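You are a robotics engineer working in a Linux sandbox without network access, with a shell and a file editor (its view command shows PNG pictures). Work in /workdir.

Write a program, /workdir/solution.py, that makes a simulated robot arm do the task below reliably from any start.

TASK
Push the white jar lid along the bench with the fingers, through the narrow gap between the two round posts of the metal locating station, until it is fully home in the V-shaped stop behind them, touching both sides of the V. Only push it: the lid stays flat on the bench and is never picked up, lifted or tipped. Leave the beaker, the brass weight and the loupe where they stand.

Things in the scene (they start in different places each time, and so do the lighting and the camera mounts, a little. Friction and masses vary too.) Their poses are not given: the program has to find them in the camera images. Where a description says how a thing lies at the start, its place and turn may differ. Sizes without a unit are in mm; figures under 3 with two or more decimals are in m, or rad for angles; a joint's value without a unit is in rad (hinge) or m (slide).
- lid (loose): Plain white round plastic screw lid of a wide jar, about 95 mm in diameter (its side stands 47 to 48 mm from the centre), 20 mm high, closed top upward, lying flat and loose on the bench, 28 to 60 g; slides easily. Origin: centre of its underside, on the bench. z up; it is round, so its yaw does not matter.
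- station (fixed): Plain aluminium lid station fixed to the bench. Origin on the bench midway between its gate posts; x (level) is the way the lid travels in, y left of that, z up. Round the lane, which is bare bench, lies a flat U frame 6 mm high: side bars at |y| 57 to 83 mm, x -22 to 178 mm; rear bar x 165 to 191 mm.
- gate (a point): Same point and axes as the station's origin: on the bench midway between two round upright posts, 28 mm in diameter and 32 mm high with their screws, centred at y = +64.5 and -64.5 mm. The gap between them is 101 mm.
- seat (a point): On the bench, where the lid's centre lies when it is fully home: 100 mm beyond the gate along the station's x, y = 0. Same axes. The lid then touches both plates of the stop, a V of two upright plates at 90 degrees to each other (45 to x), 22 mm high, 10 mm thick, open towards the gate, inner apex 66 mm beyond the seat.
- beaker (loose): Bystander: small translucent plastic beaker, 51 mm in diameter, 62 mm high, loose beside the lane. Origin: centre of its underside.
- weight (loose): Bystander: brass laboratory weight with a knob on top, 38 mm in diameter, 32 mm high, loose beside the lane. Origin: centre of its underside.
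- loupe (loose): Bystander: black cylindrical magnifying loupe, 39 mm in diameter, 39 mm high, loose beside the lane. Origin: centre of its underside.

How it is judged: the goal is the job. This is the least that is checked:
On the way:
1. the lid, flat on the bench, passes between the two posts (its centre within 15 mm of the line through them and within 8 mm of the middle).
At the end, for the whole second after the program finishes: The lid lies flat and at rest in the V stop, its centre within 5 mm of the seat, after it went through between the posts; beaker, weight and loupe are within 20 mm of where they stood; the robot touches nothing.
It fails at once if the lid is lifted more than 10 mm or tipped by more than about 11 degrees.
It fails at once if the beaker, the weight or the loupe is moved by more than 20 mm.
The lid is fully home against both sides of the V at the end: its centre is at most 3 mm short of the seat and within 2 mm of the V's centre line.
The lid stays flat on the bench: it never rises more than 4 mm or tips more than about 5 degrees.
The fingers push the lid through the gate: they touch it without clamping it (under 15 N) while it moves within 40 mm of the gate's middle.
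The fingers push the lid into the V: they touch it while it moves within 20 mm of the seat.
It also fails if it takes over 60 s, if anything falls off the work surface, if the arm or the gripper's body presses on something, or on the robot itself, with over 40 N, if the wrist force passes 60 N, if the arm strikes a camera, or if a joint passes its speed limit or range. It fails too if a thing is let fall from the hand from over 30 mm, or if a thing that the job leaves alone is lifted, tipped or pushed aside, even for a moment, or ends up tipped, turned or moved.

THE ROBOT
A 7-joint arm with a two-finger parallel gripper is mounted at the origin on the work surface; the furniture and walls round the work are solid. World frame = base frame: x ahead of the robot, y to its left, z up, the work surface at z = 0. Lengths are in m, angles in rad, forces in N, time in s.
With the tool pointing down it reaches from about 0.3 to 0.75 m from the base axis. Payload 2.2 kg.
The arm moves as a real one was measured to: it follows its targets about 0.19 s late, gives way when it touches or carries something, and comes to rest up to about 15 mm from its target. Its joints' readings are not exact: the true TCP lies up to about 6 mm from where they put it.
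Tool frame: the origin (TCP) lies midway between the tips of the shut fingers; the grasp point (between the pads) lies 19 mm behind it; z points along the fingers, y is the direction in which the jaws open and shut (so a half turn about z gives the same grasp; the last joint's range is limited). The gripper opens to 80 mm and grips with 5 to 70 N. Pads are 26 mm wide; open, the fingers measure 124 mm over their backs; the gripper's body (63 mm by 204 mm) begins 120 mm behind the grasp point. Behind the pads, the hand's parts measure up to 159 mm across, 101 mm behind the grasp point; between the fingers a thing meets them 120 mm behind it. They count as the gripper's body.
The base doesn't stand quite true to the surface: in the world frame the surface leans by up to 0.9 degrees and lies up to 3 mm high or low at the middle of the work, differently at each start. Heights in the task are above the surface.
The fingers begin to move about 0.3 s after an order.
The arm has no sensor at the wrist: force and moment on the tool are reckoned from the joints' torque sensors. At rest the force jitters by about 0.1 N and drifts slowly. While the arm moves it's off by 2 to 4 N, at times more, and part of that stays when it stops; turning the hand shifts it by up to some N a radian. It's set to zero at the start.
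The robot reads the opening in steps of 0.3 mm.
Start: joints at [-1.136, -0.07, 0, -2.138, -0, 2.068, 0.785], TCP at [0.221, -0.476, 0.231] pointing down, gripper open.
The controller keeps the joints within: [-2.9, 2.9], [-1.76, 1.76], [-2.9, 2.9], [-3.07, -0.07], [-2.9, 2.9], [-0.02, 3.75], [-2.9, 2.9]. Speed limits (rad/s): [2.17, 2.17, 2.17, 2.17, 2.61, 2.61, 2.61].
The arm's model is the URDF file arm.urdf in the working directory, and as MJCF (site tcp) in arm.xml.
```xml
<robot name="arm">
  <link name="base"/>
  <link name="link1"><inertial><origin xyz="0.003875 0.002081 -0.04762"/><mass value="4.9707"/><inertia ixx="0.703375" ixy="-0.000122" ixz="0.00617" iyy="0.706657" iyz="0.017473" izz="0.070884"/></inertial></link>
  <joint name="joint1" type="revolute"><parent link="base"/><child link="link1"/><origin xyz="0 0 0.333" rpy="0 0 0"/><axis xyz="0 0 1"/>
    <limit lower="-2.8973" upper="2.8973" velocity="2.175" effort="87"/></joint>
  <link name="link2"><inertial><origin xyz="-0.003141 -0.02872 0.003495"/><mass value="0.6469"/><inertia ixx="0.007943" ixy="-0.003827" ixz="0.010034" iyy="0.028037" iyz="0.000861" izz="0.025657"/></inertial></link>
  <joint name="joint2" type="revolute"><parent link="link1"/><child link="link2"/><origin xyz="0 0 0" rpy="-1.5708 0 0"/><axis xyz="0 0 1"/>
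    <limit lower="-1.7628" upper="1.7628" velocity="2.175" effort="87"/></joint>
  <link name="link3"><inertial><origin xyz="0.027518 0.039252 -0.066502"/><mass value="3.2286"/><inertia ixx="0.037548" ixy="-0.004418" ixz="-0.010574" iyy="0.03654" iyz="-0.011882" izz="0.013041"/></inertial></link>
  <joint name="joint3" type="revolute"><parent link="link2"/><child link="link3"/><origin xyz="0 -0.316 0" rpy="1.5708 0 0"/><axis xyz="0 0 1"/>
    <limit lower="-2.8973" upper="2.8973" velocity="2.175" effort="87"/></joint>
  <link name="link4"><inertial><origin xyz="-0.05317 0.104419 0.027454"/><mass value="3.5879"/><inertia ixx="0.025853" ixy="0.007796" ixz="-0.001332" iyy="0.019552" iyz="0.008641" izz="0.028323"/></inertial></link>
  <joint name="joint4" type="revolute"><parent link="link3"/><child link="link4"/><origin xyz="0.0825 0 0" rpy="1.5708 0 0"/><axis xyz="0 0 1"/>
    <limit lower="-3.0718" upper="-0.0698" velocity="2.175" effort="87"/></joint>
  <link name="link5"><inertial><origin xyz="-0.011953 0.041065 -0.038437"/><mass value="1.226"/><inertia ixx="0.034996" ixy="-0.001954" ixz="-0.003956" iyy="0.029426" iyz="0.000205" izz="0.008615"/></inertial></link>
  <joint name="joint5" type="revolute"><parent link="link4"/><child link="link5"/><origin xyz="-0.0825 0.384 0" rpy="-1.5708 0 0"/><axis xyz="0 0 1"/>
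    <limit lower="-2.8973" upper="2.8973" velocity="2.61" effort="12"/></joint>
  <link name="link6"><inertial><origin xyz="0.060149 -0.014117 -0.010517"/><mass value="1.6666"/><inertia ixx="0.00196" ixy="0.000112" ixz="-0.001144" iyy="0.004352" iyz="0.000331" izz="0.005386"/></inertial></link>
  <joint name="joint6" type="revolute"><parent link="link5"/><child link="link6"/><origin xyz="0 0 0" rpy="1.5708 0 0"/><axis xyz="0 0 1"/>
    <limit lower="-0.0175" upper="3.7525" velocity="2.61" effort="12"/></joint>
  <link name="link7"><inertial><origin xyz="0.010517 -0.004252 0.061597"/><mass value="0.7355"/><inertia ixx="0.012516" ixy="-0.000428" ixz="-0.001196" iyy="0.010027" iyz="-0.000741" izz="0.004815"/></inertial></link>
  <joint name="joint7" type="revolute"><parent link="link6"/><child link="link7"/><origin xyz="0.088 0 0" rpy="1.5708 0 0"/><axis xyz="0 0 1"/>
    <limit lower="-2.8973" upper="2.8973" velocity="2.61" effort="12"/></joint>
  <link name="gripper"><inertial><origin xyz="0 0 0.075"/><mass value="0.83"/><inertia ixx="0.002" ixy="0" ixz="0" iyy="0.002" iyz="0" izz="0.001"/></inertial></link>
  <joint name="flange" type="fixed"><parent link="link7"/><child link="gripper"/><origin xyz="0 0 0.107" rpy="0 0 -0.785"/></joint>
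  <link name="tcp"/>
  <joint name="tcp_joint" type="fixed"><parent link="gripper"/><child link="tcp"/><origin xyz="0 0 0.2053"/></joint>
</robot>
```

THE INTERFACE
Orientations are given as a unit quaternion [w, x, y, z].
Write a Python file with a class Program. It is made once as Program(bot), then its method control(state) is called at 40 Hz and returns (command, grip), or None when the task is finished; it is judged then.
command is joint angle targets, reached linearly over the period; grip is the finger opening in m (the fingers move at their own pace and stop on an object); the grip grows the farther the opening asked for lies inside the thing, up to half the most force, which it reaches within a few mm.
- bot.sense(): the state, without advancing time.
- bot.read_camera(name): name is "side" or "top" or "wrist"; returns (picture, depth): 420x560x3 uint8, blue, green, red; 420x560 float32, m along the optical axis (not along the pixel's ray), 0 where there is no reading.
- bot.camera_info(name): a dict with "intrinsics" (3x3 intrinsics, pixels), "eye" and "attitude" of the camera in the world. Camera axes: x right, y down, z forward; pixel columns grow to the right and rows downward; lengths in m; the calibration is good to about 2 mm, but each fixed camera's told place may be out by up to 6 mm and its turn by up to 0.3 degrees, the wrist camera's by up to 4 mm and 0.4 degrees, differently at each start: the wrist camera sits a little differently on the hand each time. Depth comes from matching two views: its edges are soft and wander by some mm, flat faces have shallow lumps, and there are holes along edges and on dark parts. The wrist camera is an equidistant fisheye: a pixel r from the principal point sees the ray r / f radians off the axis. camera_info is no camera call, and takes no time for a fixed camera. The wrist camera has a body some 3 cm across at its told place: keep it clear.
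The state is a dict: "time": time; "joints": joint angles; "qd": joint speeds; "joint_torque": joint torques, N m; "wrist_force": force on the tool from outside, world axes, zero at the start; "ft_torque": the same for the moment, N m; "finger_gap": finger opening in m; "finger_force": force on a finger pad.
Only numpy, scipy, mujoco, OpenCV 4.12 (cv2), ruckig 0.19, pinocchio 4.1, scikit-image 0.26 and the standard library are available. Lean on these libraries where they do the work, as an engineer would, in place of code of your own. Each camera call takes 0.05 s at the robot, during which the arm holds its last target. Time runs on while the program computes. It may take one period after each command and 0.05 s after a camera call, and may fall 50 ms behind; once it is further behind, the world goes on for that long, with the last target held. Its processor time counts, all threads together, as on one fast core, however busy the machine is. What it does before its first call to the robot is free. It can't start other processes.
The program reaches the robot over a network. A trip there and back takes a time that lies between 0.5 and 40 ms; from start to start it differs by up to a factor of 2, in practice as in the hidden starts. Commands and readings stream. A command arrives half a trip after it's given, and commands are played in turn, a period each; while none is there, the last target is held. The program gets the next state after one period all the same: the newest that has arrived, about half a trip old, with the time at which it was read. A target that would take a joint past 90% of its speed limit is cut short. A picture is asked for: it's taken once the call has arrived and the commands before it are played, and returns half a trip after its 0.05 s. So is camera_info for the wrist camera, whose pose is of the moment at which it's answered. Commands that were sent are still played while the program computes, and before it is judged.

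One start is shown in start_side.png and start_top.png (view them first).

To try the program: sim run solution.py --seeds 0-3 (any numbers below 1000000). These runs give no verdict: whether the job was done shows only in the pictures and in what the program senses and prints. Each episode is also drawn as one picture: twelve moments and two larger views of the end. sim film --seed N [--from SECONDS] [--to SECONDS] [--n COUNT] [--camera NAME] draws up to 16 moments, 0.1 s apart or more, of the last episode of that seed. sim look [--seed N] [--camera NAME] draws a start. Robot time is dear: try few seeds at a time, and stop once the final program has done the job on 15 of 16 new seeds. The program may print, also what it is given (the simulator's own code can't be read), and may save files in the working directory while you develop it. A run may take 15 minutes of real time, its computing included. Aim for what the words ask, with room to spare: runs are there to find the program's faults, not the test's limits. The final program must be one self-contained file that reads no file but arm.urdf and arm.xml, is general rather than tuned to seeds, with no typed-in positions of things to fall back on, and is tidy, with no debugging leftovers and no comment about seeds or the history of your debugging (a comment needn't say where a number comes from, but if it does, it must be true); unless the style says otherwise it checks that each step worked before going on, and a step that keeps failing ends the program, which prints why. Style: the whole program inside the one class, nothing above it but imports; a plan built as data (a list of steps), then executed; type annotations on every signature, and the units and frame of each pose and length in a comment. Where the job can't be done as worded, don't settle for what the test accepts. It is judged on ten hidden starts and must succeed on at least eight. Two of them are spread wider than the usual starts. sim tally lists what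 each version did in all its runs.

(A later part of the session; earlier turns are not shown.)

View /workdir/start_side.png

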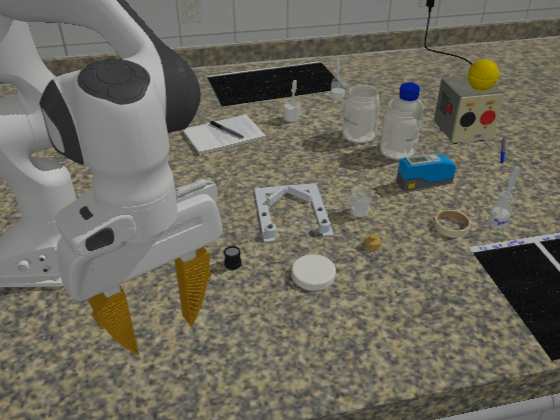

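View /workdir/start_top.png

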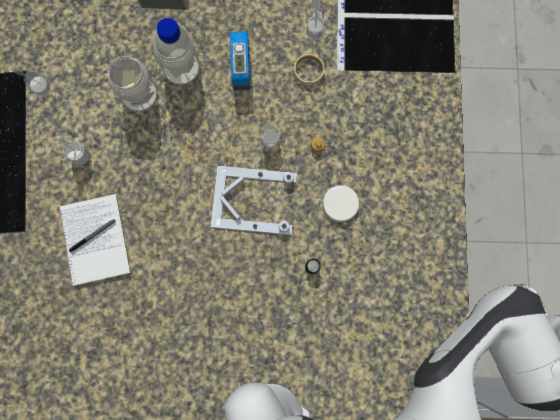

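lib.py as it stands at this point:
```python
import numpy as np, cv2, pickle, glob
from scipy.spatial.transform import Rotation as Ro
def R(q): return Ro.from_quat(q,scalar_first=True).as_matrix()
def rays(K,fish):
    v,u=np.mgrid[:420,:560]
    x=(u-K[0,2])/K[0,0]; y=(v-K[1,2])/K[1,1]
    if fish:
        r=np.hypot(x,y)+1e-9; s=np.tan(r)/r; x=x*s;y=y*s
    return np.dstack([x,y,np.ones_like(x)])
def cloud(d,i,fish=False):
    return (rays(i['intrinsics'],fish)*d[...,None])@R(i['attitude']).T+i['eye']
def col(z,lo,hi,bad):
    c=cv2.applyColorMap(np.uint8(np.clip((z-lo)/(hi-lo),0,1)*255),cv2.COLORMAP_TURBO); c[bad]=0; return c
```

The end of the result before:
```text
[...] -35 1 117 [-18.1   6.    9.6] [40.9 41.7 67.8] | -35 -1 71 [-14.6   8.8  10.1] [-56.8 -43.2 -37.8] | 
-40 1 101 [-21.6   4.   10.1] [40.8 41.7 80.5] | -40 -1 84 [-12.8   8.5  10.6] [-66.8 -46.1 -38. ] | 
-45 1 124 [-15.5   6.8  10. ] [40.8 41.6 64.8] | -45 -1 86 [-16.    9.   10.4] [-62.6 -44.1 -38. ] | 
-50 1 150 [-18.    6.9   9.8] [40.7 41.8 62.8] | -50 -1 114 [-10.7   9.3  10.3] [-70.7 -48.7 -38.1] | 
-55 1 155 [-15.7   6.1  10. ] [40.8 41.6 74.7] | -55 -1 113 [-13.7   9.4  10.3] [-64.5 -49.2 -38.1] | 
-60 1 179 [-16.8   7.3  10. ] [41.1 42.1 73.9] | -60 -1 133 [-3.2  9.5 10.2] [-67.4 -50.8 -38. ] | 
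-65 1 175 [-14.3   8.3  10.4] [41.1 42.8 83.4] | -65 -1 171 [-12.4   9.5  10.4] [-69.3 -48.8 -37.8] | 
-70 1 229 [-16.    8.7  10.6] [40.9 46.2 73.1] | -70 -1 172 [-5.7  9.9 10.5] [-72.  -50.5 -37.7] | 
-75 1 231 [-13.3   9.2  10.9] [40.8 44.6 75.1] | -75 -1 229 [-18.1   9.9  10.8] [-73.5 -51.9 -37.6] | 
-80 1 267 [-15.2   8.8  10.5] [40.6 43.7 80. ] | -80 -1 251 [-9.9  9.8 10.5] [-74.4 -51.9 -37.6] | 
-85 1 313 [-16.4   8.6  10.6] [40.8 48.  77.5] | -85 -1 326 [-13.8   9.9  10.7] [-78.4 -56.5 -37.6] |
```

```bash
cd /workdir; cat > explore.py <<'E'
import numpy as np, cv2, mujoco, pickle, time
from scipy.spatial.transform import Rotation
class Program:
    DT=0.025
    def __init__(s,bot):
        s.m=mujoco.MjModel.from_xml_path('arm.xml'); s.d=mujoco.MjData(s.m)
        s.bot=bot; s.g=s.run(); s.log=[]; s.shots=[]; s.grip=0.08; s.bias=np.zeros(7)
    def control(s,st):
        s.st=st
        c=next(s.g,None)
        if c is None:
            pickle.dump((s.log,s.shots),open(f'/workdir/data/ex_{time.time_ns()}.pkl','wb')); return None
        s.log.append((st,c.copy(),s.q.copy()))
        return c,s.grip
    def fk(s,q):
        s.d.qpos[:]=q; mujoco.mj_kinematics(s.m,s.d); mujoco.mj_comPos(s.m,s.d)
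        return s.d.site_xpos[0].copy(), s.d.site_xmat[0].reshape(3,3).copy()
    def ik(s,x,q):
        c,n=np.cos(x[3]),np.sin(x[3]); Rg=np.array([[c,n,0],[n,-c,0],[0,0,-1.]])
        q=q.copy();J=np.zeros((6,7));fr=[0,1,3,4,5,6]
        for _ in range(30):
            p,R=s.fk(q); e=np.r_[x[:3]-p,Rotation.from_matrix(Rg@R.T).as_rotvec()]
            if np.abs(e).max()<1e-5:break
            mujoco.mj_jacSite(s.m,s.d,J[:3],J[3:],0); q[fr]+=np.linalg.solve(J[:,fr],e)
        return q
    def move(s,x,T,hold=0.6,ki=0):
        x0=s.x; x=np.array(x); n=int(T/s.DT); H=[s.q]*8
        for k in range(1,n+int(hold/s.DT)+1):
            u=min(k/n,1); u=u*u*(3-2*u); s.x=x0+(x-x0)*u; s.q=s.ik(s.x,s.q); H.append(s.q)
            s.bias+=ki*s.DT*(H[-9]-s.st['joints'])
            yield s.q+s.bias
    def shot(s,n='wrist'):
        im,d=s.bot.read_camera(n); i=s.bot.camera_info(n); s.shots.append((n,im,d,i,s.bot.sense())); return im,d,i
    def run(s):
        s.q=s.st['joints'].copy(); s.q[2]=0
        p,R=s.fk(s.q); s.x=np.r_[p,np.arctan2(R[1,0],R[0,0])]
        im,d,i=s.shot('top'); s.shot('side')
        K=i['intrinsics'];Rc=Rotation.from_quat(i['attitude'],scalar_first=True).as_matrix()
        r=0.0025; X,Y=np.meshgrid(np.arange(.25,.78,r),np.arange(-.4,.4,r))
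        P=(np.dstack([X,Y,X*0+.01])-i['eye'])@Rc
        f=cv2.remap(im[...,0],np.float32(P[...,0]/P[...,2]*K[0,0]+K[0,2]),np.float32(P[...,1]/P[...,2]*K[0,0]+K[1,2]),1).astype('f4')
        a,b=np.meshgrid(*[np.arange(-26,27)*r]*2)
        sc=cv2.matchTemplate(f,np.float32(np.hypot(a,b)<.0475),cv2.TM_CCOEFF_NORMED); k=np.unravel_index(sc.argmax(),sc.shape)
        lid=np.array([X[k[0]+26,k[1]+26],Y[k[0]+26,k[1]+26]]); print(lid,sc.max())
        a,b=np.meshgrid(*[np.arange(-60,61)*r]*2); best=(0,)
        for th in np.radians(np.arange(0,360,3)):
            x=a*np.cos(th)+b*np.sin(th)+.085;y=abs(-a*np.sin(th)+b*np.cos(th))
            T=((y>.057)&(y<.083)&(x>-.022)&(x<.178))|((x>.165)&(x<.191)&(y<.083))
            sc=cv2.matchTemplate(f,np.float32(T),cv2.TM_CCOEFF_NORMED); k=np.unravel_index(sc.argmax(),sc.shape)
            if sc.max()>best[0]: best=(sc.max(),th,np.array([X[k[0]+60,k[1]+60],Y[k[0]+60,k[1]+60]])-.085*np.array([np.cos(th),np.sin(th)]))
        print(best); _,th,g=best; u=np.array([np.cos(th),np.sin(th)])
        s.grip=0.045
        yield from s.move([*(g-.08*u),.14,th],3.0,1.0); s.shot(); s.shot()
        yield from s.move([*(g-.08*u),.14,th],.1,1.5,3); s.shot(); s.shot('side')
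        yield from s.move([*(lid-.085*u),.10,th],1.5,.6,3); s.shot()
        yield from s.move([*(lid-.085*u),.045,th],1.0,.6,3); s.shot(); s.shot('side')
        yield from s.move([*(lid-.085*u),.06,th],0.7,.6,3)
        yield from s.move([*(g-.1*u),.06,th],3,.6,3); s.shot()
        yield from s.move([*(g-.05*u),.06,th],2,.6,3); s.shot()
        yield from s.move([*(g+.05*u),.06,th],3,.6,3); s.shot(); s.shot('side'); s.shot('top')
E
sim run explore.py --seeds 2-3; cat > v.py <<'E'
from lib import *
import sys
log,shots=pickle.load(open(sorted(glob.glob('data/ex_*'))[int(sys.argv[1])],'rb'))
W=[s for s in shots if s[0]=='wrist']
rows=[]
for k in (2,4,6):
    n,im,d,i,st=W[k]; P=cloud(d,i,True)
    rows.append(np.vstack([im,col(P[...,2],-.02,.05,d==0)]))
cv2.imwrite('pics/m.png',np.hstack(rows))
cv2.imwrite('pics/m2.png',cv2.resize(W[2][1],None,fx=2.5,fy=2.5,interpolation=cv2.INTER_CUBIC))
E
python v.py 0
```

View /workdir/pics/m.png

View /workdir/pics/m2.png

```text
seed 2: ran (22.5 s, 0.12 s of it while the program computed)
  peaks (forces smoothed over 0.04 s; joint_speed as a share of its limit): {'wrist_N': 0.68, 'joint_speed': 0.26}
  printed:
    [ 0.5575 -0.1225] 0.9593247
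    (np.float32(0.7128123), np.float64(1.3089969389957472), array([0.60550038, 0.0078963 ]))
seed 3: ran (22.59 s, 0.17 s of it while the program computed)
  peaks (forces smoothed over 0.04 s; joint_speed as a share of its limit): {'wrist_N': 0.76, 'joint_speed': 0.33}
  printed:
    [ 0.505  -0.0325] 0.955099
    (np.float32(0.8547047), np.float64(1.6231562043547265), array([0.48694856, 0.13261649]))
seed 2 drawn, picture: /workdir/pics/film_4_2.png
seed 3 drawn, picture: /workdir/pics/film_4_3.png
2 run
```

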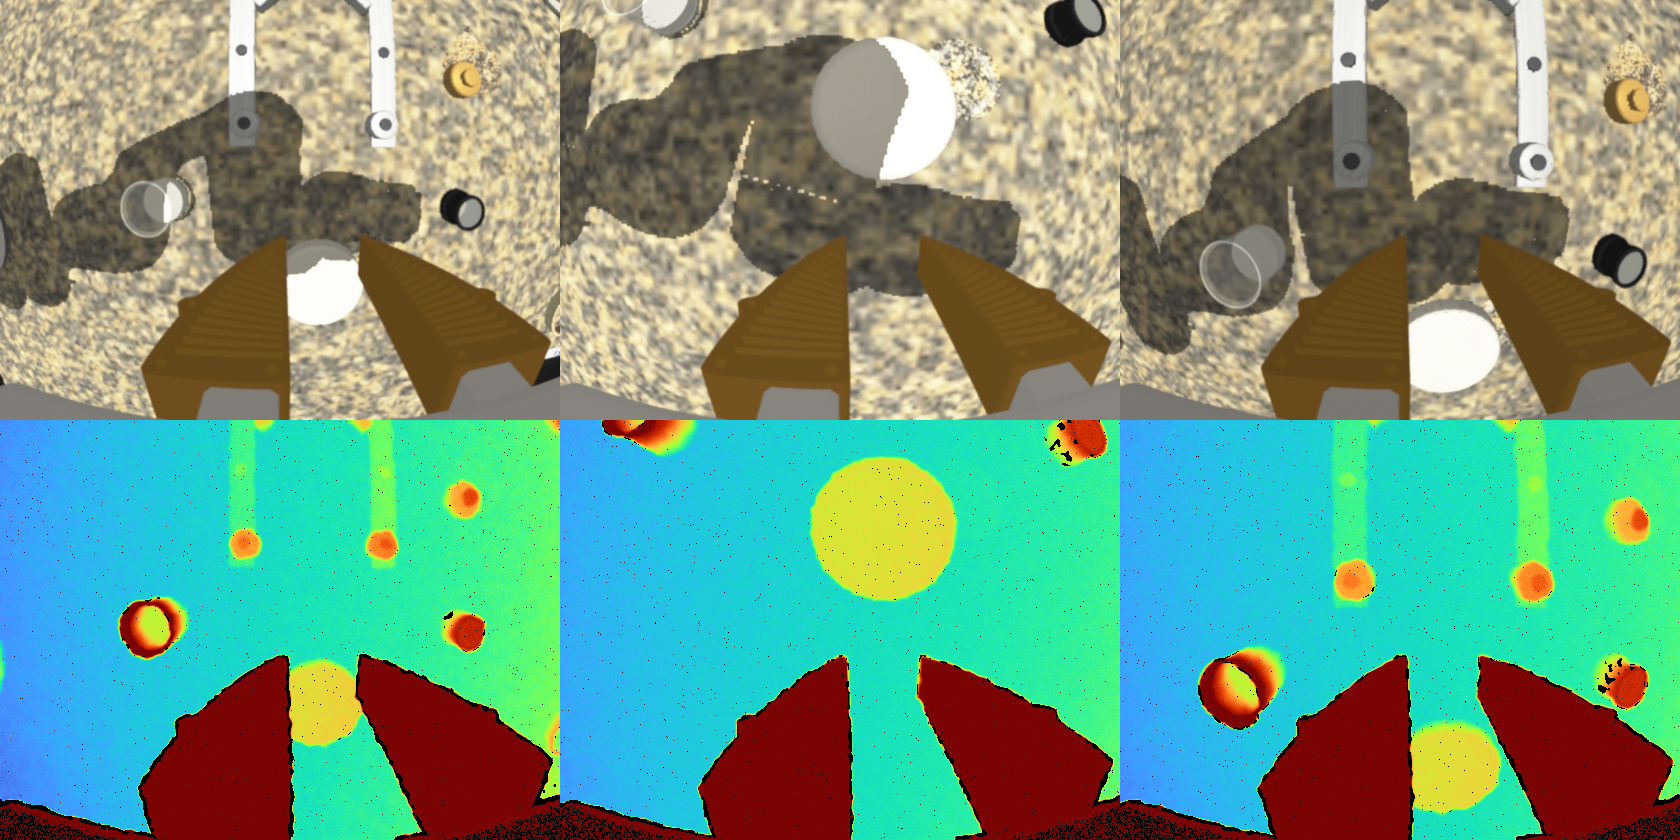

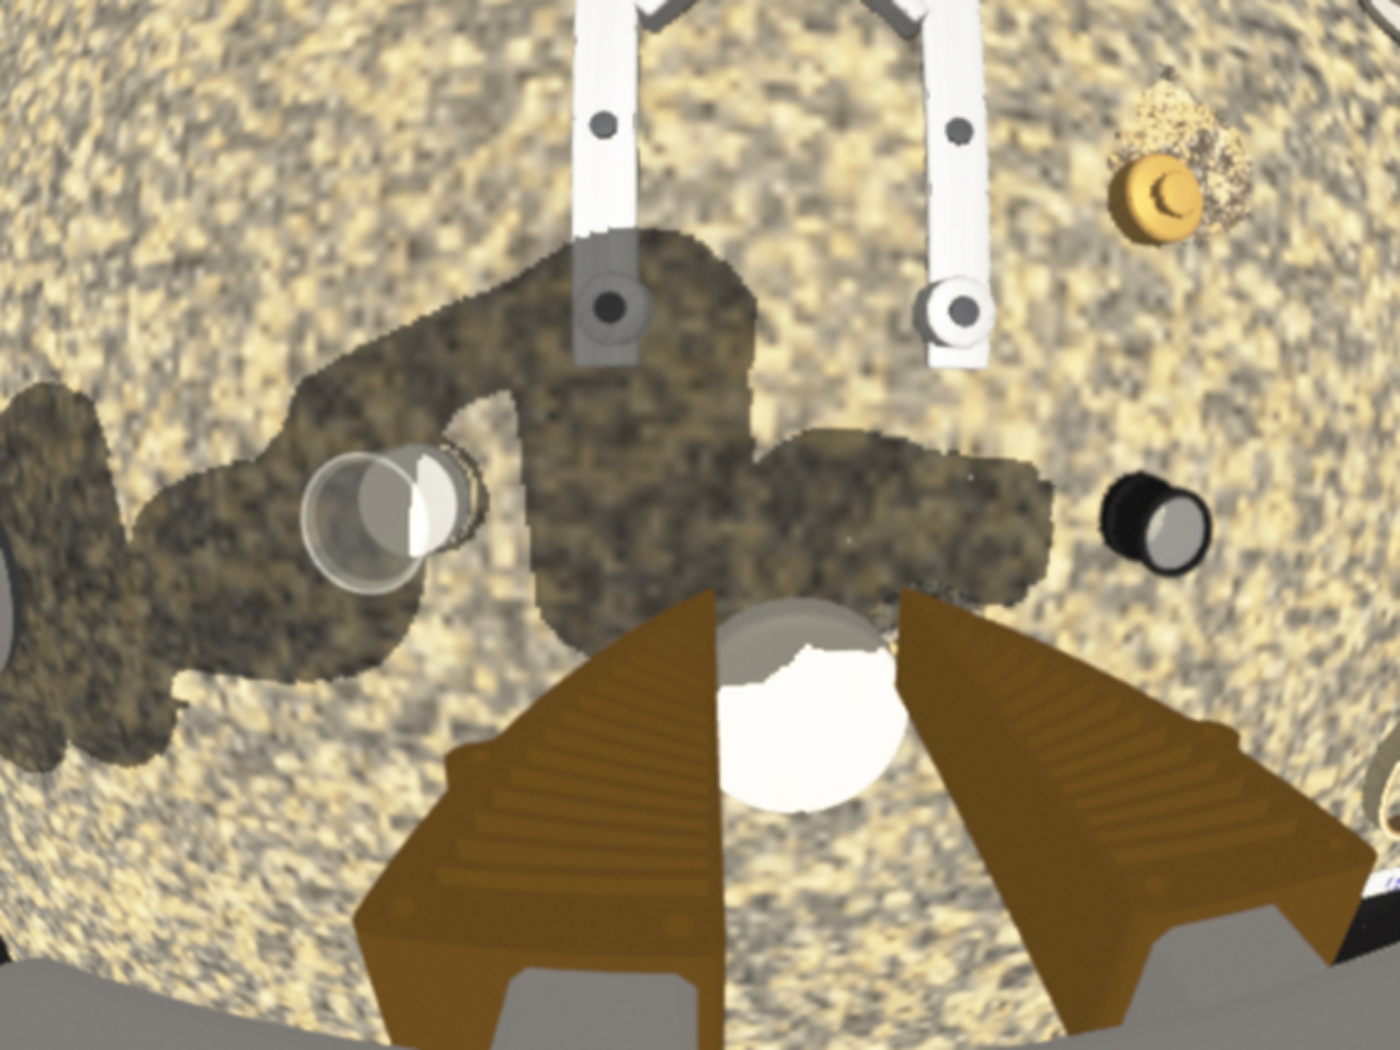

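```bash
cd /workdir; cat >> lib.py <<'E'
import mujoco
_m=mujoco.MjModel.from_xml_path('/workdir/arm.xml');_D=mujoco.MjData(_m)
def fk(q):
    _D.qpos[:]=q;mujoco.mj_kinematics(_m,_D);return _D.site_xpos[0].copy(),_D.site_xmat[0].reshape(3,3).copy()
def plot(series,path,W=1600,H=230):
    rows=[]
    cols=[(0,0,220),(0,150,0),(220,0,0),(0,160,200),(200,0,200),(150,150,0),(0,0,0)]
    for name,t,Y in series:
        Y=np.array(Y).reshape(len(t),-1);im=np.full((H,W,3),255,np.uint8);lo,hi=np.nanmin(Y),np.nanmax(Y)+1e-9
        fx=lambda t_:(t_-t[0])/(t[-1]-t[0])*(W-70)+60; fy=lambda y:H-15-(y-lo)/(hi-lo)*(H-30)
        for v in np.linspace(lo,hi,5): cv2.line(im,(60,int(fy(v))),(W,int(fy(v))),(225,)*3);cv2.putText(im,'%.2f'%v,(0,int(fy(v))+4),0,.4,(0,0,0))
        if lo<0<hi: cv2.line(im,(60,int(fy(0))),(W,int(fy(0))),(120,)*3)
        for s in range(int(t[0])+1,int(t[-1])+1): cv2.line(im,(int(fx(s)),0),(int(fx(s)),H),(235,)*3);cv2.putText(im,str(s),(int(fx(s)),H-2),0,.35,(0,0,0))
        for k in range(Y.shape[1]): cv2.polylines(im,[np.int32(np.c_[fx(np.array(t)),fy(Y[:,k])])],False,cols[k],1,cv2.LINE_AA)
        cv2.putText(im,name,(70,14),0,.5,(0,0,0)); rows.append(im)
    cv2.imwrite(path,np.vstack(rows))
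E
cat > p.py <<'E'
from lib import *
log,shots=pickle.load(open(sorted(glob.glob('data/ex_*'))[0],'rb'))
t=np.array([l[0]['time'] for l in log]);q=np.array([l[0]['joints'] for l in log]);c=np.array([l[1] for l in log]);r=np.array([l[2] for l in log])
P=lambda Q:np.array([fk(x)[0] for x in Q])
rd=np.vstack([r[:1].repeat(8,0),r[:-8]]);cd=np.vstack([c[:1].repeat(8,0),c[:-8]])
plot([('ref',t,P(r)),('tcp-ref delayed mm',t,(P(q)-P(rd))*1e3),('q-cmd delayed mrad',t,(q-cd)*1e3),('q-ref delayed mrad',t,(q-rd)*1e3),('F',t,[l[0]['wrist_force'] for l in log]),('qd',t,np.clip([l[0]['qd'] for l in log],-.2,.2))],'pics/m.png')
E
python p.py
cat > t2.py <<'E'
from lib import *
from scipy.optimize import least_squares
from skimage import measure
for f in sorted(glob.glob('data/ex_*')):
  log,shots=pickle.load(open(f,'rb'))
  for n,im,d,i,st in shots:
    if n!='wrist':continue
    P=cloud(d,i,True);p,Rt=fk(st['joints'])
    Q=P[(d>0)&(np.hypot(*(P[...,:2]-p[:2]).transpose(2,0,1))<.2)][::5]
    A=np.c_[Q[:,:2],np.ones(len(Q))];w=abs(Q[:,2])<.02
    for tol in (.008,.004,.002,.002):
        c=np.linalg.lstsq(A[w],Q[w,2],rcond=None)[0];w=abs(A@c-Q[:,2])<tol
    h=P[...,2]-P[...,0]*c[0]-P[...,1]*c[1]-c[2]
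    print('tcp',np.round(p*1e3,1),'plane',np.round(c[:2],4),round(c@[.55,0,1]*1e3,1),'sd %.2f'%(np.std((A@c-Q[:,2])[w])*1e3),end=' ')
    L=measure.label(cv2.morphologyEx(np.uint8((h>.016)&(h<.036)&(d>0)),cv2.MORPH_CLOSE,np.ones((3,3)))>0)
    for r in measure.regionprops(L):
        if r.area<300: continue
        X=P[(L==r.label)&(d>0)];(cx,cy),rad=cv2.minEnclosingCircle(np.float32(X[:,:2]*1e3))
        if np.hypot(cx-p[0]*1e3,cy-p[1]*1e3)<170 and (rad<17 or 44<rad<53):print('(%.1f %.1f r%.1f h%.1f)'%(cx,cy,rad,np.median(h[(L==r.label)&(d>0)])*1e3),end=' ')
    print()
    T=(P[(d>0)&(d<.22)]-p)@Rt
    for sg in (1,-1):
        q=T[(T[:,2]>-.06)&(T[:,2]<-.02)&(T[:,1]*sg>0.026)&(T[:,1]*sg<.034)&(abs(T[:,0]-.01)<.008)]
        q2=T[(abs(T[:,0])<.016)&(T[:,1]*sg>0.015)&(T[:,1]*sg<.034)&(T[:,2]<.015)]
        print('      front x %.1f'%(np.median(q[:,0])*1e3),'tipz',np.round(np.percentile(q2[:,2],[99,99.8])*1e3,1),end='')
    print(st['finger_gap'])
E
python t2.py
```

View /workdir/pics/m.png

```text
tcp [482.1  52.  138.9] plane [ 0.0227 -0.0001] 4.4 sd 0.75 (429.0 132.9 r14.7 h27.9) (559.4 140.6 r16.0 h27.8) (512.4 -24.0 r52.2 h19.4) 
      front x 10.5 tipz [-11.2   0. ]      front x 11.4 tipz [-13.3  -3.6]0.045122999999999996
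tcp [482.1  52.  138.9] plane [ 0.0228 -0.0002] 4.4 sd 0.75 (428.3 132.4 r14.7 h28.1) (559.7 140.0 r15.8 h28.0) (511.3 -25.3 r50.9 h19.4) 
      front x 10.7 tipz [-10.2   3.2]      front x 11.3 tipz [-14.5  -5.3]0.045122999999999996
tcp [492.5  53.  139.2] plane [ 0.023  -0.0004] 4.4 sd 0.75 (428.8 132.2 r15.0 h28.2) (558.5 140.7 r16.0 h27.7) (508.1 -24.4 r51.8 h19.4) 
      front x 10.6 tipz [-10.9   0.8]      front x 11.2 tipz [-13.   -3.3]0.045122999999999996
tcp [ 513.4 -117.1   98.5] plane [ 0.0218 -0.0033] 2.9 sd 0.72 (508.0 -30.2 r46.8 h19.4) 
      front x 10.6 tipz [-10.9   0.8]      front x 11.2 tipz [-12.8  -0.1]0.045122999999999996
tcp [ 510.  -118.7   40.8] plane [ 0.0228 -0.0029] 3.0 sd 0.69 (508.4 -29.3 r47.3 h19.4) 
      front x 10.6 tipz [-7.3  6.7]      front x 11.4 tipz [-8.8  8.3]0.045122999999999996
tcp [492.   32.9  60.2] plane [0.0227 0.0002] 3.8 sd 0.70 (427.6 132.8 r15.7 h28.0) (511.7 -22.2 r52.7 h19.5) 
      front x 10.6 tipz [-9.3  2.5]      front x 11.3 tipz [-11.7  -1.3]0.045122999999999996
tcp [489.7  82.9  61.2] plane [0.0223 0.001 ] 3.6 sd 0.71 (428.9 133.4 r15.4 h28.1) (560.0 142.1 r16.5 h27.9) (508.2 -26.2 r50.7 h19.4) 
      front x 10.8 tipz [-9.7  3.1]      front x 11.2 tipz [-10.9   0.3]0.045122999999999996
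tcp [484.5 182.9  59.9] plane [0.0234 0.0034] 4.1 sd 0.70 
      front x 10.6 tipz [-9.1  4.9]      front x 11.3 tipz [-13.  -6.]0.045122999999999996
tcp [577.9 -67.7 138.4] plane [0.0159 0.0041] 1.1 sd 0.76 (677.2 -15.5 r16.2 h28.0) (548.3 16.0 r15.2 h28.0) (554.6 -133.4 r51.6 h19.5) 
      front x 7.3 tipz [-9.5  1.1]      front x 8.0 tipz [-9.2  0.6]0.045122999999999996
tcp [577.9 -67.7 138.4] plane [0.0159 0.0043] 1.1 sd 0.77 (677.1 -16.0 r16.3 h28.0) (548.4 15.6 r14.8 h27.9) (555.5 -131.5 r49.9 h19.5) 
      front x 7.4 tipz [-9.5  1.8]      front x 8.1 tipz [-8.7  2.5]0.045122999999999996
tcp [585.7 -69.5 138.7] plane [0.0156 0.0045] 1.1 sd 0.76 (549.2 15.8 r15.1 h28.0) (677.1 -13.9 r16.0 h27.9) (557.0 -133.4 r50.3 h19.5) 
      front x 7.5 tipz [-10.1  -0.5]      front x 8.1 tipz [-8.3  3.4]0.045122999999999996
tcp [ 533.7 -202.6  101.8] plane [0.014  0.0025] 0.2 sd 0.72 (555.5 -130.2 r47.4 h19.5) 
      front x 7.2 tipz [-8.9  4. ]      front x 8.0 tipz [-8.2  6.5]0.045122999999999996
tcp [ 537.7 -206.3   41.4] plane [0.0147 0.0025] 0.4 sd 0.68 (554.9 -130.4 r47.8 h19.5) 
      front x 7.3 tipz [-7.3  5.9]      front x 8.2 tipz [-6.3  7.5]0.045122999999999996
tcp [580.  -88.6  59.8] plane [0.0159 0.0048] 1.0 sd 0.71 (547.7 17.6 r15.3 h28.2) (676.2 -13.0 r16.4 h27.9) (556.5 -128.5 r48.7 h19.5) 
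      front x 7.3 tipz [-8.5  3. ]      front x 7.9 tipz [-6.4  9.5]0.045122999999999996
tcp [592.8 -40.2  60. ] plane [0.0163 0.0054] 1.2 sd 0.72 (676.4 -15.4 r16.9 h28.0) (548.5 16.1 r15.3 h28.1) 
      front x 7.2 tipz [-8.3  4.4]      front x 8.1 tipz [-8.6  2.7]0.045122999999999996
tcp [618.8  56.3  59.8] plane [0.0173 0.0079] 1.2 sd 0.72 
      front x 7.3 tipz [-8.5  3.6]      front x 8.0 tipz [-7.1  6.3]0.045122999999999996
```

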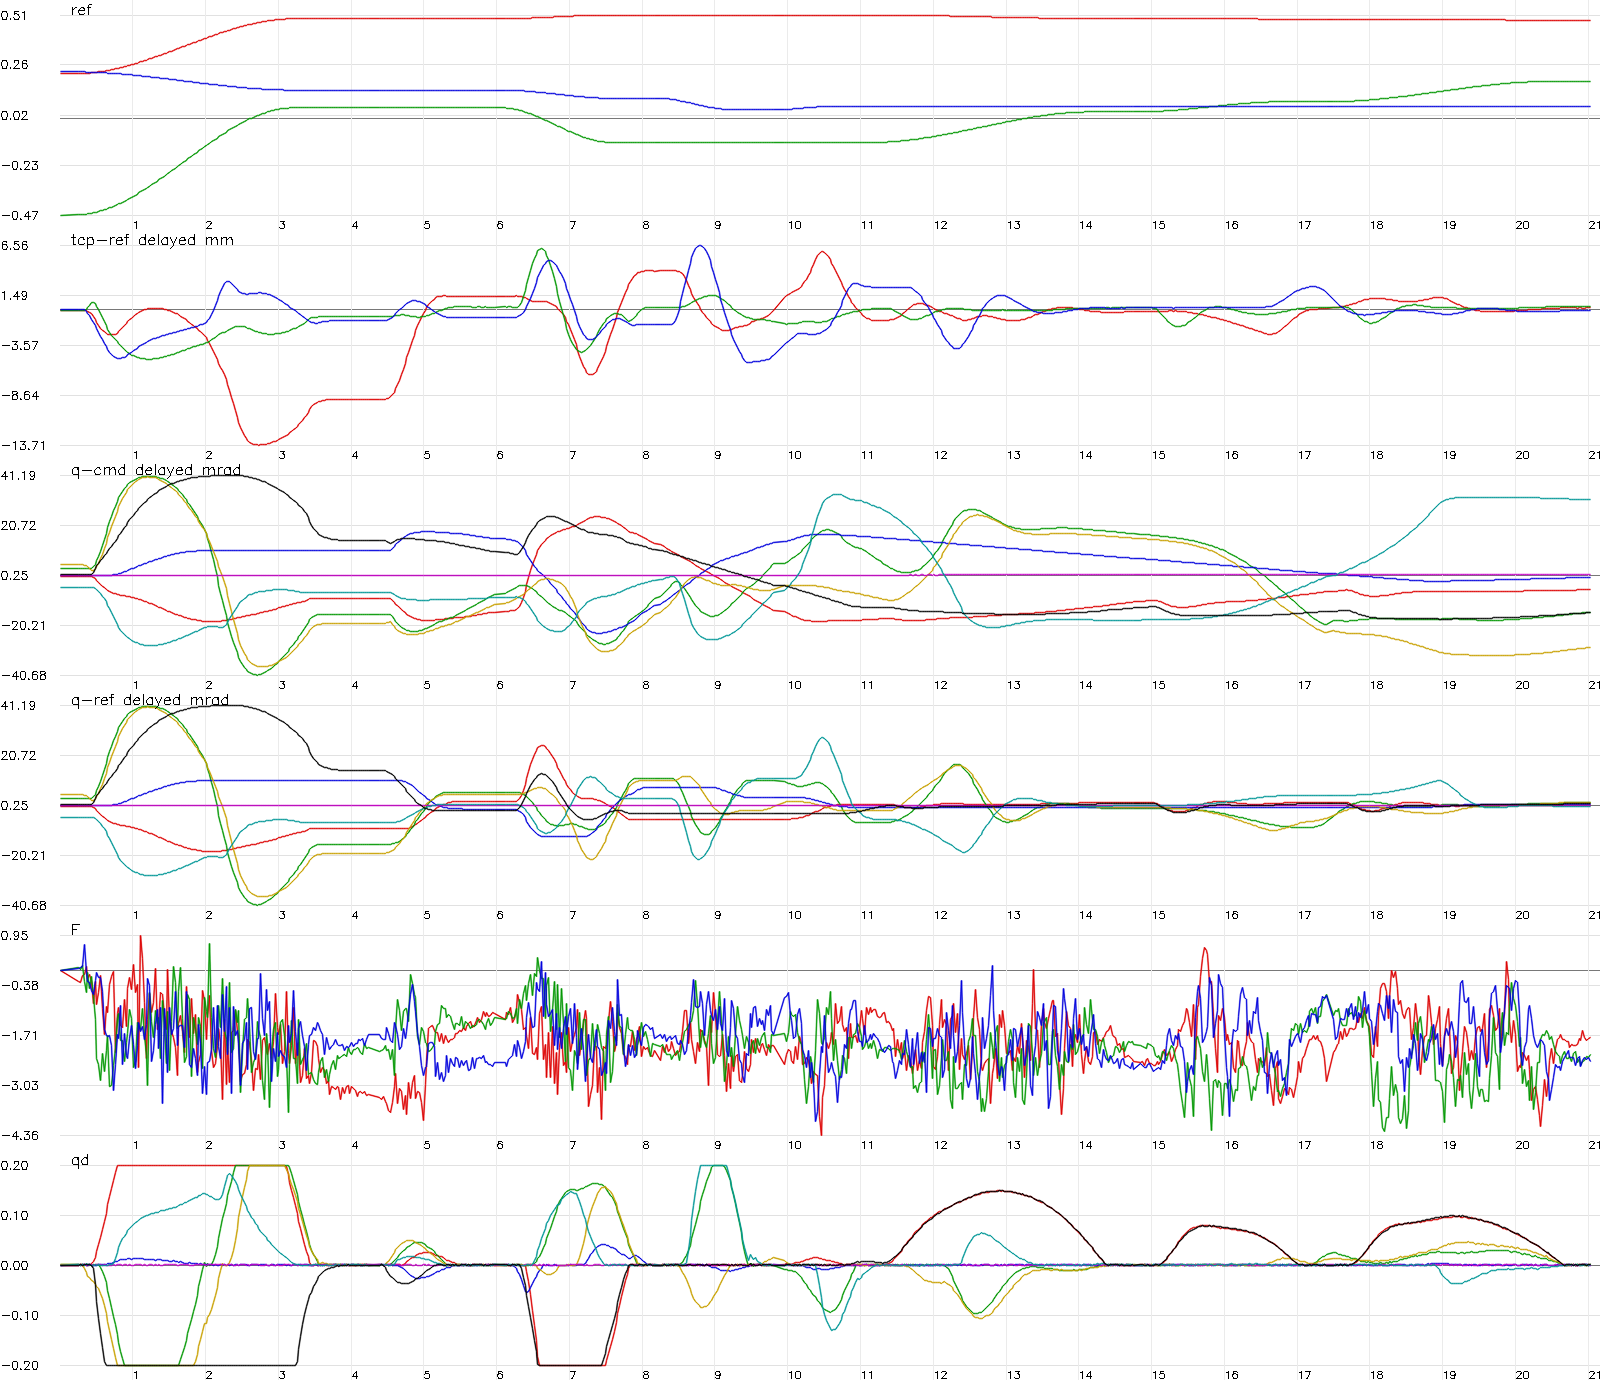

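```bash
cd /workdir; cat > model.py <<'E'
from lib import *
class Arm:
    def __init__(s,p,q0):
        s.m=mujoco.MjModel.from_xml_path('/workdir/arm.xml');s.m.opt.gravity[:]=0;s.m.opt.timestep=.005
        s.m.dof_frictionloss[:]=p['f'];s.m.dof_solimp[:,:2]=.9999;s.m.dof_solref[:,0]=.01
        s.d=mujoco.MjData(s.m);s.d.qpos[:]=q0;s.p=p;s.J=np.zeros((6,7));mujoco.mj_forward(s.m,s.d)
    def step(s,c,F=None):
        p=s.p;J=s.J;mujoco.mj_jacSite(s.m,s.d,J[:3],J[3:],0);e=c-s.d.qpos;v=s.d.qvel
        s.d.qfrc_applied[:]=p['Kq']*e-p['Dq']*v+J.T@(p['Kx']*(J@e)-p['Dx']*(J@v))+p['g']+(0 if F is None else J[:3].T@F)
        mujoco.mj_step(s.m,s.d)
def par(x):
    e=np.exp(x)
    return dict(Kq=np.array([40,30,50,25,35,25,10.])*e[0],Dq=np.array([4,6,5,5,3,2,1.])*e[1:8],Kx=np.r_[[400*e[8]]*3,[15*e[9]]*3],Dx=np.r_[[37*e[10]]*3,[2*e[11]]*3],
      f=np.array([1,1,1,1,.5,.5,.3])*e[12:19],delay=.05*e[19],g=np.array([0,x[20],0,x[21],0,x[22],0]))
def replay(x,log):
    p=par(x);t=np.array([l[0]['time'] for l in log]);q=np.array([l[0]['joints'] for l in log]);c=np.array([l[1] for l in log])
    T=np.arange(t[1],t[-1],.005);C=np.array([np.interp(T-p['delay'],t,c[:,k]) for k in range(7)]).T
    a=Arm(p,q[1]);Q=[]
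    for cc in C: a.step(cc);Q.append(a.d.qpos.copy())
    Q=np.array(Q);return np.array([np.interp(t[1:],T,Q[:,k]) for k in range(7)]).T-q[1:]
if __name__=='__main__':
    from scipy.optimize import least_squares
    from multiprocessing import Pool
    logs=[pickle.load(open(f,'rb'))[0] for f in sorted(glob.glob('data/ex_*'))]
    for k,log in enumerate(logs):
        def res(x): return np.r_[replay(x,log).ravel()*1e3,x*2]
        with Pool(4) as P:
            def jac(x):
                r=P.map(res,[x]+[x+.02*e for e in np.eye(23)]);return (np.array(r[1:])-r[0]).T/.02
            s=least_squares(res,np.zeros(23),jac,max_nfev=20)
        np.set_printoptions(precision=3,suppress=True);print(par(s.x),replay(s.x,log).std(0)*1e3);np.save(f'data/fit{k}.npy',s.x)
E
OMP_NUM_THREADS=1 OPENBLAS_NUM_THREADS=1 timeout 1500 python model.py
```

```text
{'Kq': array([65.555, 49.166, 81.944, 40.972, 57.361, 40.972, 16.389]), 'Dq': array([9.825, 9.323, 4.554, 6.898, 1.598, 4.372, 2.363]), 'Kx': array([341.015, 341.015, 341.015,  18.868,  18.868,  18.868]), 'Dx': array([19.112, 19.112, 19.112,  2.218,  2.218,  2.218]), 'f': array([1.182, 1.232, 1.334, 0.867, 0.97 , 1.225, 0.396]), 'delay': np.float64(0.11231497842456713), 'g': array([ 0.   ,  0.855,  0.   , -1.391,  0.   , -0.209,  0.   ])} [0.813 1.507 1.023 2.159 0.14  1.323 0.976]
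{'Kq': array([ 84.749,  63.562, 105.936,  52.968,  74.155,  52.968,  21.187]), 'Dq': array([12.404, 12.825,  0.986,  8.315,  0.496,  4.883,  2.826]), 'Kx': array([369.042, 369.042, 369.042,  17.177,  17.177,  17.177]), 'Dx': array([16.852, 16.852, 16.852,  1.929,  1.929,  1.929]), 'f': array([1.371, 1.528, 1.927, 1.228, 1.054, 1.5  , 0.46 ]), 'delay': np.float64(0.11799428017815311), 'g': array([ 0.   ,  0.886,  0.   , -1.385,  0.   , -0.06 ,  0.   ])} [0.697 1.377 0.981 2.154 0.007 0.946 0.831]
```

```bash
cd /workdir; cat > tune.py <<'E'
from model import *
import explore
from multiprocessing import Pool
E=explore.Program(None)
def traj(g,th,off):
    u=np.array([np.cos(th),np.sin(th)]);n=np.array([-u[1],u[0]]);g=np.array(g)
    W=[(np.r_[g-.24*u+off*n,.06,th],0,0),(np.r_[g-.24*u+off*n,.01,th-off*8],1.5,.6),(np.r_[g-.12*u,.01,th],3.5,.4),(np.r_[g-.085*u+.002*n,.01,th],1.6,.4),(np.r_[g-.02*u,.01,th],2.5,.4),(np.r_[g+.05*u,.01,th],2.5,.4)]
    q=E.ik(W[0][0],np.array([0,.3,0,-2,0,2.3,-.8]));Q=[q];x=W[0][0];ph=[0]
    for k,(w,T,h) in enumerate(W[1:]):
        N=int(T*40)
        for i in range(1,N+int(h*40)):
            s=min(i/N,1);s=s*s*(3-2*s);q=E.ik(x+(w-x)*s,q);Q.append(q);ph.append(k)
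        x=w
    return np.array(Q),np.array(ph),n
TR=[traj((.6,.01),1.31,.02),traj((.49,.13),1.62,-.03),traj((.55,.08),1.85,.03),traj((.45,.05),1.4,-.02)]
X=[np.load(f'data/fit{k}.npy') for k in range(2)]
def sim(c,tr,x,dm,fm,out=False):
    kp,ki,kd,ff,L,v0=c;Q,ph,n=tr;p=par(x);p['delay']*=dm;p['f']=p['f']*fm
    a=Arm(p,Q[0]);I=np.zeros(7);H=[Q[0]];err=[];B=np.array([12,17,0,20,0,22,15])*1e-3
    V=np.gradient(Q,axis=0)*40
    for k in range(len(Q)):
        j=max(k-int(L),0);e=Q[j]-a.d.qpos;I+=ki*.025*e
        u=Q[k]+kp*e+I+kd*(V[j]-a.d.qvel)+ff*B*np.tanh(V[k]/v0);H.append(u)
        err.append(fk(a.d.qpos)[0]-fk(Q[j])[0])
        for i in range(5):
            s=max(k+1+(i*.005-p['delay'])*40,0);i0=int(s);a.step(H[i0]+(s-i0)*(H[min(i0+1,k+1)]-H[i0]))
    err=np.array(err)*1e3
    if out:return err
    lat=err[:,:2]@n
    return np.abs(lat[ph>=2]).max(),np.abs(err[ph>=1,2]).max(),np.abs(err[ph==0,2]).max(),np.abs(err[ph>=2,:2]@[n[1],-n[0]]).max()
def ev(c):
    r=np.array([sim(c,tr,X[i%2],dm,fm) for i,tr in enumerate(TR) for dm,fm in ((.8,.75),(1,1),(1.25,1.2),(1.25,.7))]);return r.mean(0),r.max(0)
if __name__=='__main__':
    import itertools
    C=[(kp,ki,kd,ff,9,.01) for kp in (0,.7,1.5) for ki in (2,4,7) for kd in (0,.1) for ff in (0,.5,1)]
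    np.set_printoptions(precision=2,suppress=True)
    with Pool(4) as P: Rr=P.map(ev,C)
    for c,r in sorted(zip(C,Rr),key=lambda z:z[1][0][0])[:30]:print(c,*r)
    print(ev((0,3,0,0,8,.01)))
E
OMP_NUM_THREADS=1 python tune.py
```

```text
(0.7, 7, 0.1, 0, 9, 0.01) [0.86 2.15 3.15 0.93] [2.25 3.65 4.3  1.78]
(0.7, 4, 0.1, 0, 9, 0.01) [1.11 2.29 2.83 0.82] [2.67 3.86 3.99 1.51]
(0.7, 7, 0.1, 0.5, 9, 0.01) [1.12 1.57 1.92 2.04] [2.2  2.3  2.54 2.71]
(0.7, 2, 0.1, 0, 9, 0.01) [1.24 2.84 2.61 0.77] [3.18 4.33 3.94 1.45]
(0.7, 4, 0.1, 0.5, 9, 0.01) [1.3  2.13 1.98 1.27] [2.39 3.32 2.78 2.05]
(0, 4, 0.1, 0, 9, 0.01) [1.34 3.09 2.95 0.94] [3.09 5.77 4.47 1.49]
(0.7, 2, 0.1, 0.5, 9, 0.01) [1.4  2.04 2.1  1.07] [2.73 3.35 3.01 1.84]
(0.7, 2, 0, 0, 9, 0.01) [1.41 3.09 3.55 1.03] [3.27 5.12 4.94 2.38]
(0, 4, 0.1, 0.5, 9, 0.01) [1.46 2.66 2.47 1.23] [2.96 4.56 3.65 2.2 ]
(0.7, 4, 0, 0, 9, 0.01) [1.52 2.73 3.87 2.92] [2.54 4.23 5.5  6.67]
(0, 7, 0.1, 0.5, 9, 0.01) [1.53 2.26 2.25 2.01] [3.85 4.93 3.24 3.33]
(0.7, 4, 0, 0.5, 9, 0.01) [1.54 2.09 2.66 2.01] [2.52 3.2  3.57 4.68]
(0.7, 2, 0, 0.5, 9, 0.01) [1.57 2.07 2.64 1.13] [2.89 3.39 3.8  1.85]
(0, 4, 0, 0, 9, 0.01) [1.61 4.13 4.22 1.07] [3.36 5.97 5.93 1.88]
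(0, 2, 0.1, 0, 9, 0.01) [1.62 3.62 2.79 0.88] [4.19 5.95 4.69 1.68]
(0, 7, 0.1, 0, 9, 0.01) [1.7  3.24 3.24 1.11] [5.25 4.88 4.57 2.18]
(0, 2, 0, 0, 9, 0.01) [1.72 4.03 3.97 1.04] [4.11 6.03 5.95 1.66]
(0, 4, 0, 0.5, 9, 0.01) [1.76 3.23 3.22 2.1 ] [3.08 4.88 4.77 3.83]
(0.7, 7, 0.1, 1, 9, 0.01) [1.85 2.47 5.95 3.65] [2.71 3.78 7.26 6.49]
(0.7, 2, 0.1, 1, 9, 0.01) [1.85 2.5  6.4  1.45] [2.73 3.68 8.13 2.22]
(0.7, 4, 0.1, 1, 9, 0.01) [1.86 2.61 6.21 2.06] [2.41 4.56 7.75 4.1 ]
(0, 2, 0.1, 0.5, 9, 0.01) [1.92 3.28 2.74 1.23] [3.7  4.81 4.27 2.15]
(0.7, 2, 0, 1, 9, 0.01) [2.01 2.76 7.85 1.77] [2.68 3.81 9.68 2.53]
(0, 2, 0, 0.5, 9, 0.01) [2.16 3.5  3.42 1.28] [3.91 5.   5.35 2.25]
(0, 4, 0.1, 1, 9, 0.01) [2.16 2.74 7.05 1.91] [3.15 3.58 9.01 2.94]
(0.7, 4, 0, 1, 9, 0.01) [2.28 3.22 7.53 3.94] [3.5  4.67 9.18 7.17]
(0, 7, 0.1, 1, 9, 0.01) [2.48 4.06 6.69 3.69] [4.06 6.16 8.41 7.7 ]
(0, 2, 0.1, 1, 9, 0.01) [2.48 3.91 7.45 1.61] [3.29 5.31 9.6  2.64]
(0, 2, 0, 1, 9, 0.01) [2.82 3.5  9.76 1.83] [ 3.5   4.97 12.87  3.06]
(0, 4, 0, 1, 9, 0.01) [2.98 4.42 9.1  3.36] [ 5.02  5.78 11.71  7.48]
(array([1.66, 3.68, 4.95, 1.88]), array([3.66, 5.15, 6.79, 3.02]))
WARNING: Nan, Inf or huge value in QACC at DOF 5. The simulation is unstable. Time = 10.2350.

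WARNING: Nan, Inf or huge value in QACC at DOF 0. The simulation is unstable. Time = 8.8100.

WARNING: Nan, Inf or huge value in QACC at DOF 0. The simulation is unstable. Time = 8.0650.

WARNING: Nan, Inf or huge value in QACC at DOF 3. The simulation is unstable. Time = 7.4950.

WARNING: Nan, Inf or huge value in QACC at DOF 0. The simulation is unstable. Time = 11.0200.

WARNING: Nan, Inf or huge value in QACC at DOF 0. The simulation is unstable. Time = 9.0600.

WARNING: Nan, Inf or huge value in QACC at DOF 0. The simulation is unstable. Time = 8.0300.

WARNING: Nan, Inf or huge value in QACC at DOF 0. The simulation is unstable. Time = 7.2500.

WARNING: Nan, Inf or huge value in QACC at DOF 0. The simulation is unstable. Time = 8.4800.

WARNING: Nan, Inf or huge value in QACC at DOF 0. The simulation is unstable. Time = 9.0850.

WARNING: Nan, Inf or huge value in QACC at DOF 0. The simulation is unstable. Time = 7.8500.

WARNING: Nan, Inf or huge value in QACC at DOF 1. The simulation is unstable. Time = 10.3750.

WARNING: Nan, Inf or huge value in QACC at DOF 0. The simulation is unstable. Time = 6.8850.

WARNING: Nan, Inf or huge value in QACC at DOF 0. The simulation is unstable. Time = 6.0400.

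WARNING: Nan, Inf or huge value in QACC at DOF 4. The simulation is unstable. Time = 5.6950.

WARNING: Nan, Inf or huge value in QACC at DOF 0. The simulation is unstable. Time = 8.9750.

WARNING: Nan, Inf or huge value in QACC at DOF 0. The simulation is unstable. Time = 8.5550.

WARNING: Nan, Inf or huge value in QACC at DOF 0. The simulation is unstable. Time = 8.6850.

WARNING: Nan, Inf or huge value in QACC at DOF 0. The simulation is unstable. Time = 7.6250.

WARNING: Nan, Inf or huge value in QACC at DOF 1. The simulation is unstable. Time = 8.3550.

WARNING: Nan, Inf or huge value in QACC at DOF 0. The simulation is unstable. Time = 5.9300.

WARNING: Nan, Inf or huge value in QACC at DOF 0. The simulation is unstable. Time = 6.3850.

WARNING: Nan, Inf or huge value in QACC at DOF 0. The simulation is unstable. Time = 7.8950.

WARNING: Nan, Inf or huge value in QACC at DOF 0. The simulation is unstable. Time = 9.4250.

WARNING: Nan, Inf or huge value in QACC at DOF 0. The simulation is unstable. Time = 9.1600.

WARNING: Nan, Inf or huge value in QACC at DOF 1. The simulation is unstable. Time = 8.3250.

WARNING: Nan, Inf or huge value in QACC at DOF 0. The simulation is unstable. Time = 7.7600.

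WARNING: Nan, Inf or huge value in QACC at DOF 0. The simulation is unstable. Time = 8.6550.

WARNING: Nan, Inf or huge value in QACC at DOF 0. The simulation is unstable. Time = 8.2300.

WARNING: Nan, Inf or huge value in QACC at DOF 5. The simulation is unstable. Time = 8.1350.

WARNING: Nan, Inf or huge value in QACC at DOF 0. The simulation is unstable. Time = 8.8100.

WARNING: Nan, Inf or huge value in QACC at DOF 3. The simulation is unstable. Time = 8.7750.

WARNING: Nan, Inf or huge value in QACC at DOF 0. The simulation is unstable. Time = 8.8150.

WARNING: Nan, Inf or huge value in QACC at DOF 2. The simulation is unstable. Time = 6.6650.

WARNING: Nan, Inf or huge value in QACC at DOF 0. The simulation is unstable. Time = 10.6950.

WARNING: Nan, Inf or huge value in QACC at DOF 0. The simulation is unstable. Time = 12.3750.

WARNING: Nan, Inf or huge value in QACC at DOF 0. The simulation is unstable. Time = 12.0450.

WARNING: Nan, Inf or huge value in QACC at DOF 0. The simulation is unstable. Time = 9.6300.

WARNING: Nan, Inf or huge value in QACC at DOF 5. The simulation is unstable. Time = 6.5550.

WARNING: Nan, Inf or huge value in QACC at DOF 2. The simulation is unstable. Time = 7.8900.

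WARNING: Nan, Inf or huge value in QACC at DOF 0. The simulation is unstable. Time = 7.4950.

WARNING: Nan, Inf or huge value in QACC at DOF 0. The simulation is unstable. Time = 9.9800.

WARNING: Nan, Inf or huge value in QACC at DOF 0. The simulation is unstable. Time = 6.9200.

WARNING: Nan, Inf or huge value in QACC at DOF 0. The simulation is unstable. Time = 6.2950.

WARNING: Nan, Inf or huge value in QACC at DOF 0. The simulation is unstable. Time = 12.9700.

WARNING: Nan, Inf or huge value in QACC at DOF 4. The simulation is unstable. Time = 11.9800.

WARNING: Nan, Inf or huge value in QACC at DOF 0. The simulation is unstable. Time = 6.6100.

WARNING: Nan, Inf or huge value in QACC at DOF 1. The simulation is unstable. Time = 10.5450.

WARNING: Nan, Inf or huge value in QACC at DOF 0. The simulation is unstable. Time = 8.7800.

WARNING: Nan, Inf or huge value in QACC at DOF 3. The simulation is unstable. Time = 5.9400.

WARNING: Nan, Inf or huge value in QACC at DOF 3. The simulation is unstable. Time = 7.4350.

WARNING: Nan, Inf or huge value in QACC at DOF 0. The simulation is unstable. Time = 8.0150.

WARNING: Nan, Inf or huge value in QACC at DOF 0. The simulation is unstable. Time = 5.9900.

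WARNING: Nan, Inf or huge value in QACC at DOF 2. The simulation is unstable. Time = 7.0000.

WARNING: Nan, Inf or huge value in QACC at DOF 0. The simulation is unstable. Time = 9.8950.

WARNING: Nan, Inf or huge value in QACC at DOF 0. The simulation is unstable. Time = 6.1900.

WARNING: Nan, Inf or huge value in QACC at DOF 2. The simulation is unstable. Time = 9.7500.

WARNING: Nan, Inf or huge value in QACC at DOF 5. The simulation is unstable. Time = 10.8850.

WARNING: Nan, Inf or huge value in QACC at DOF 1. The simulation is unstable. Time = 11.3450.

WARNING: Nan, Inf or huge value in QACC at DOF 0. The simulation is unstable. Time = 8.0350.

WARNING: Nan, Inf or huge value in QACC at DOF 0. The simulation is unstable. Time = 7.9050.

WARNING: Nan, Inf or huge value in QACC at DOF 2. The simulation is unstable. Time = 10.0300.

WARNING: Nan, Inf or huge value in QACC at DOF 0. The simulation is unstable. Time = 8.9000.

WARNING: Nan, Inf or huge value in QACC at DOF 0. The simulation is unstable. Time = 6.4000.

WARNING: Nan, Inf or huge value in QACC at DOF 3. The simulation is unstable. Time = 6.5200.

WARNING: Nan, Inf or huge value in QACC at DOF 0. The simulation is unstable. Time = 12.0000.

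WARNING: Nan, Inf or huge value in QACC at DOF 0. The simulation is unstable. Time = 12.1900.

WARNING: Nan, Inf or huge value in QACC at DOF 0. The simulation is unstable. Time = 9.0550.

WARNING: Nan, Inf or huge value in QACC at DOF 1. The simulation is unstable. Time = 8.6900.

WARNING: Nan, Inf or huge value in QACC at DOF 0. The simulation is unstable. Time = 5.7700.

WARNING: Nan, Inf or huge value in QACC at DOF 0. The simulation is unstable. Time = 11.9600.

WARNING: Nan, Inf or huge value in QACC at DOF 2. The simulation is unstable. Time = 6.3450.

WARNING: Nan, Inf or huge value in QACC at DOF 0. The simulation is unstable. Time = 12.8850.

WARNING: Nan, Inf or huge value in QACC at DOF 5. The simulation is unstable. Time = 11.9500.

WARNING: Nan, Inf or huge value in QACC at DOF 0. The simulation is unstable. Time = 7.9100.

WARNING: Nan, Inf or huge value in QACC at DOF 3. The simulation is unstable. Time = 9.9250.

WARNING: Nan, Inf or huge value in QACC at DOF 0. The simulation is unstable. Time = 8.4750.

WARNING: Nan, Inf or huge value in QACC at DOF 0. The simulation is unstable. Time = 6.9150.

WARNING: Nan, Inf or huge value in QACC at DOF 0. The simulation is unstable. Time = 9.8900.

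WARNING: Nan, Inf or huge value in QACC at DOF 0. The simulation is unstable. Time = 8.1900.

WARNING: Nan, Inf or huge value in QACC at DOF 0. The simulation is unstable. Time = 8.8350.

WARNING: Nan, Inf or huge value in QACC at DOF 0. The simulation is unstable. Time = 8.4200.

WARNING: Nan, Inf or huge value in QACC at DOF 0. The simulation is unstable. Time = 6.8450.
```

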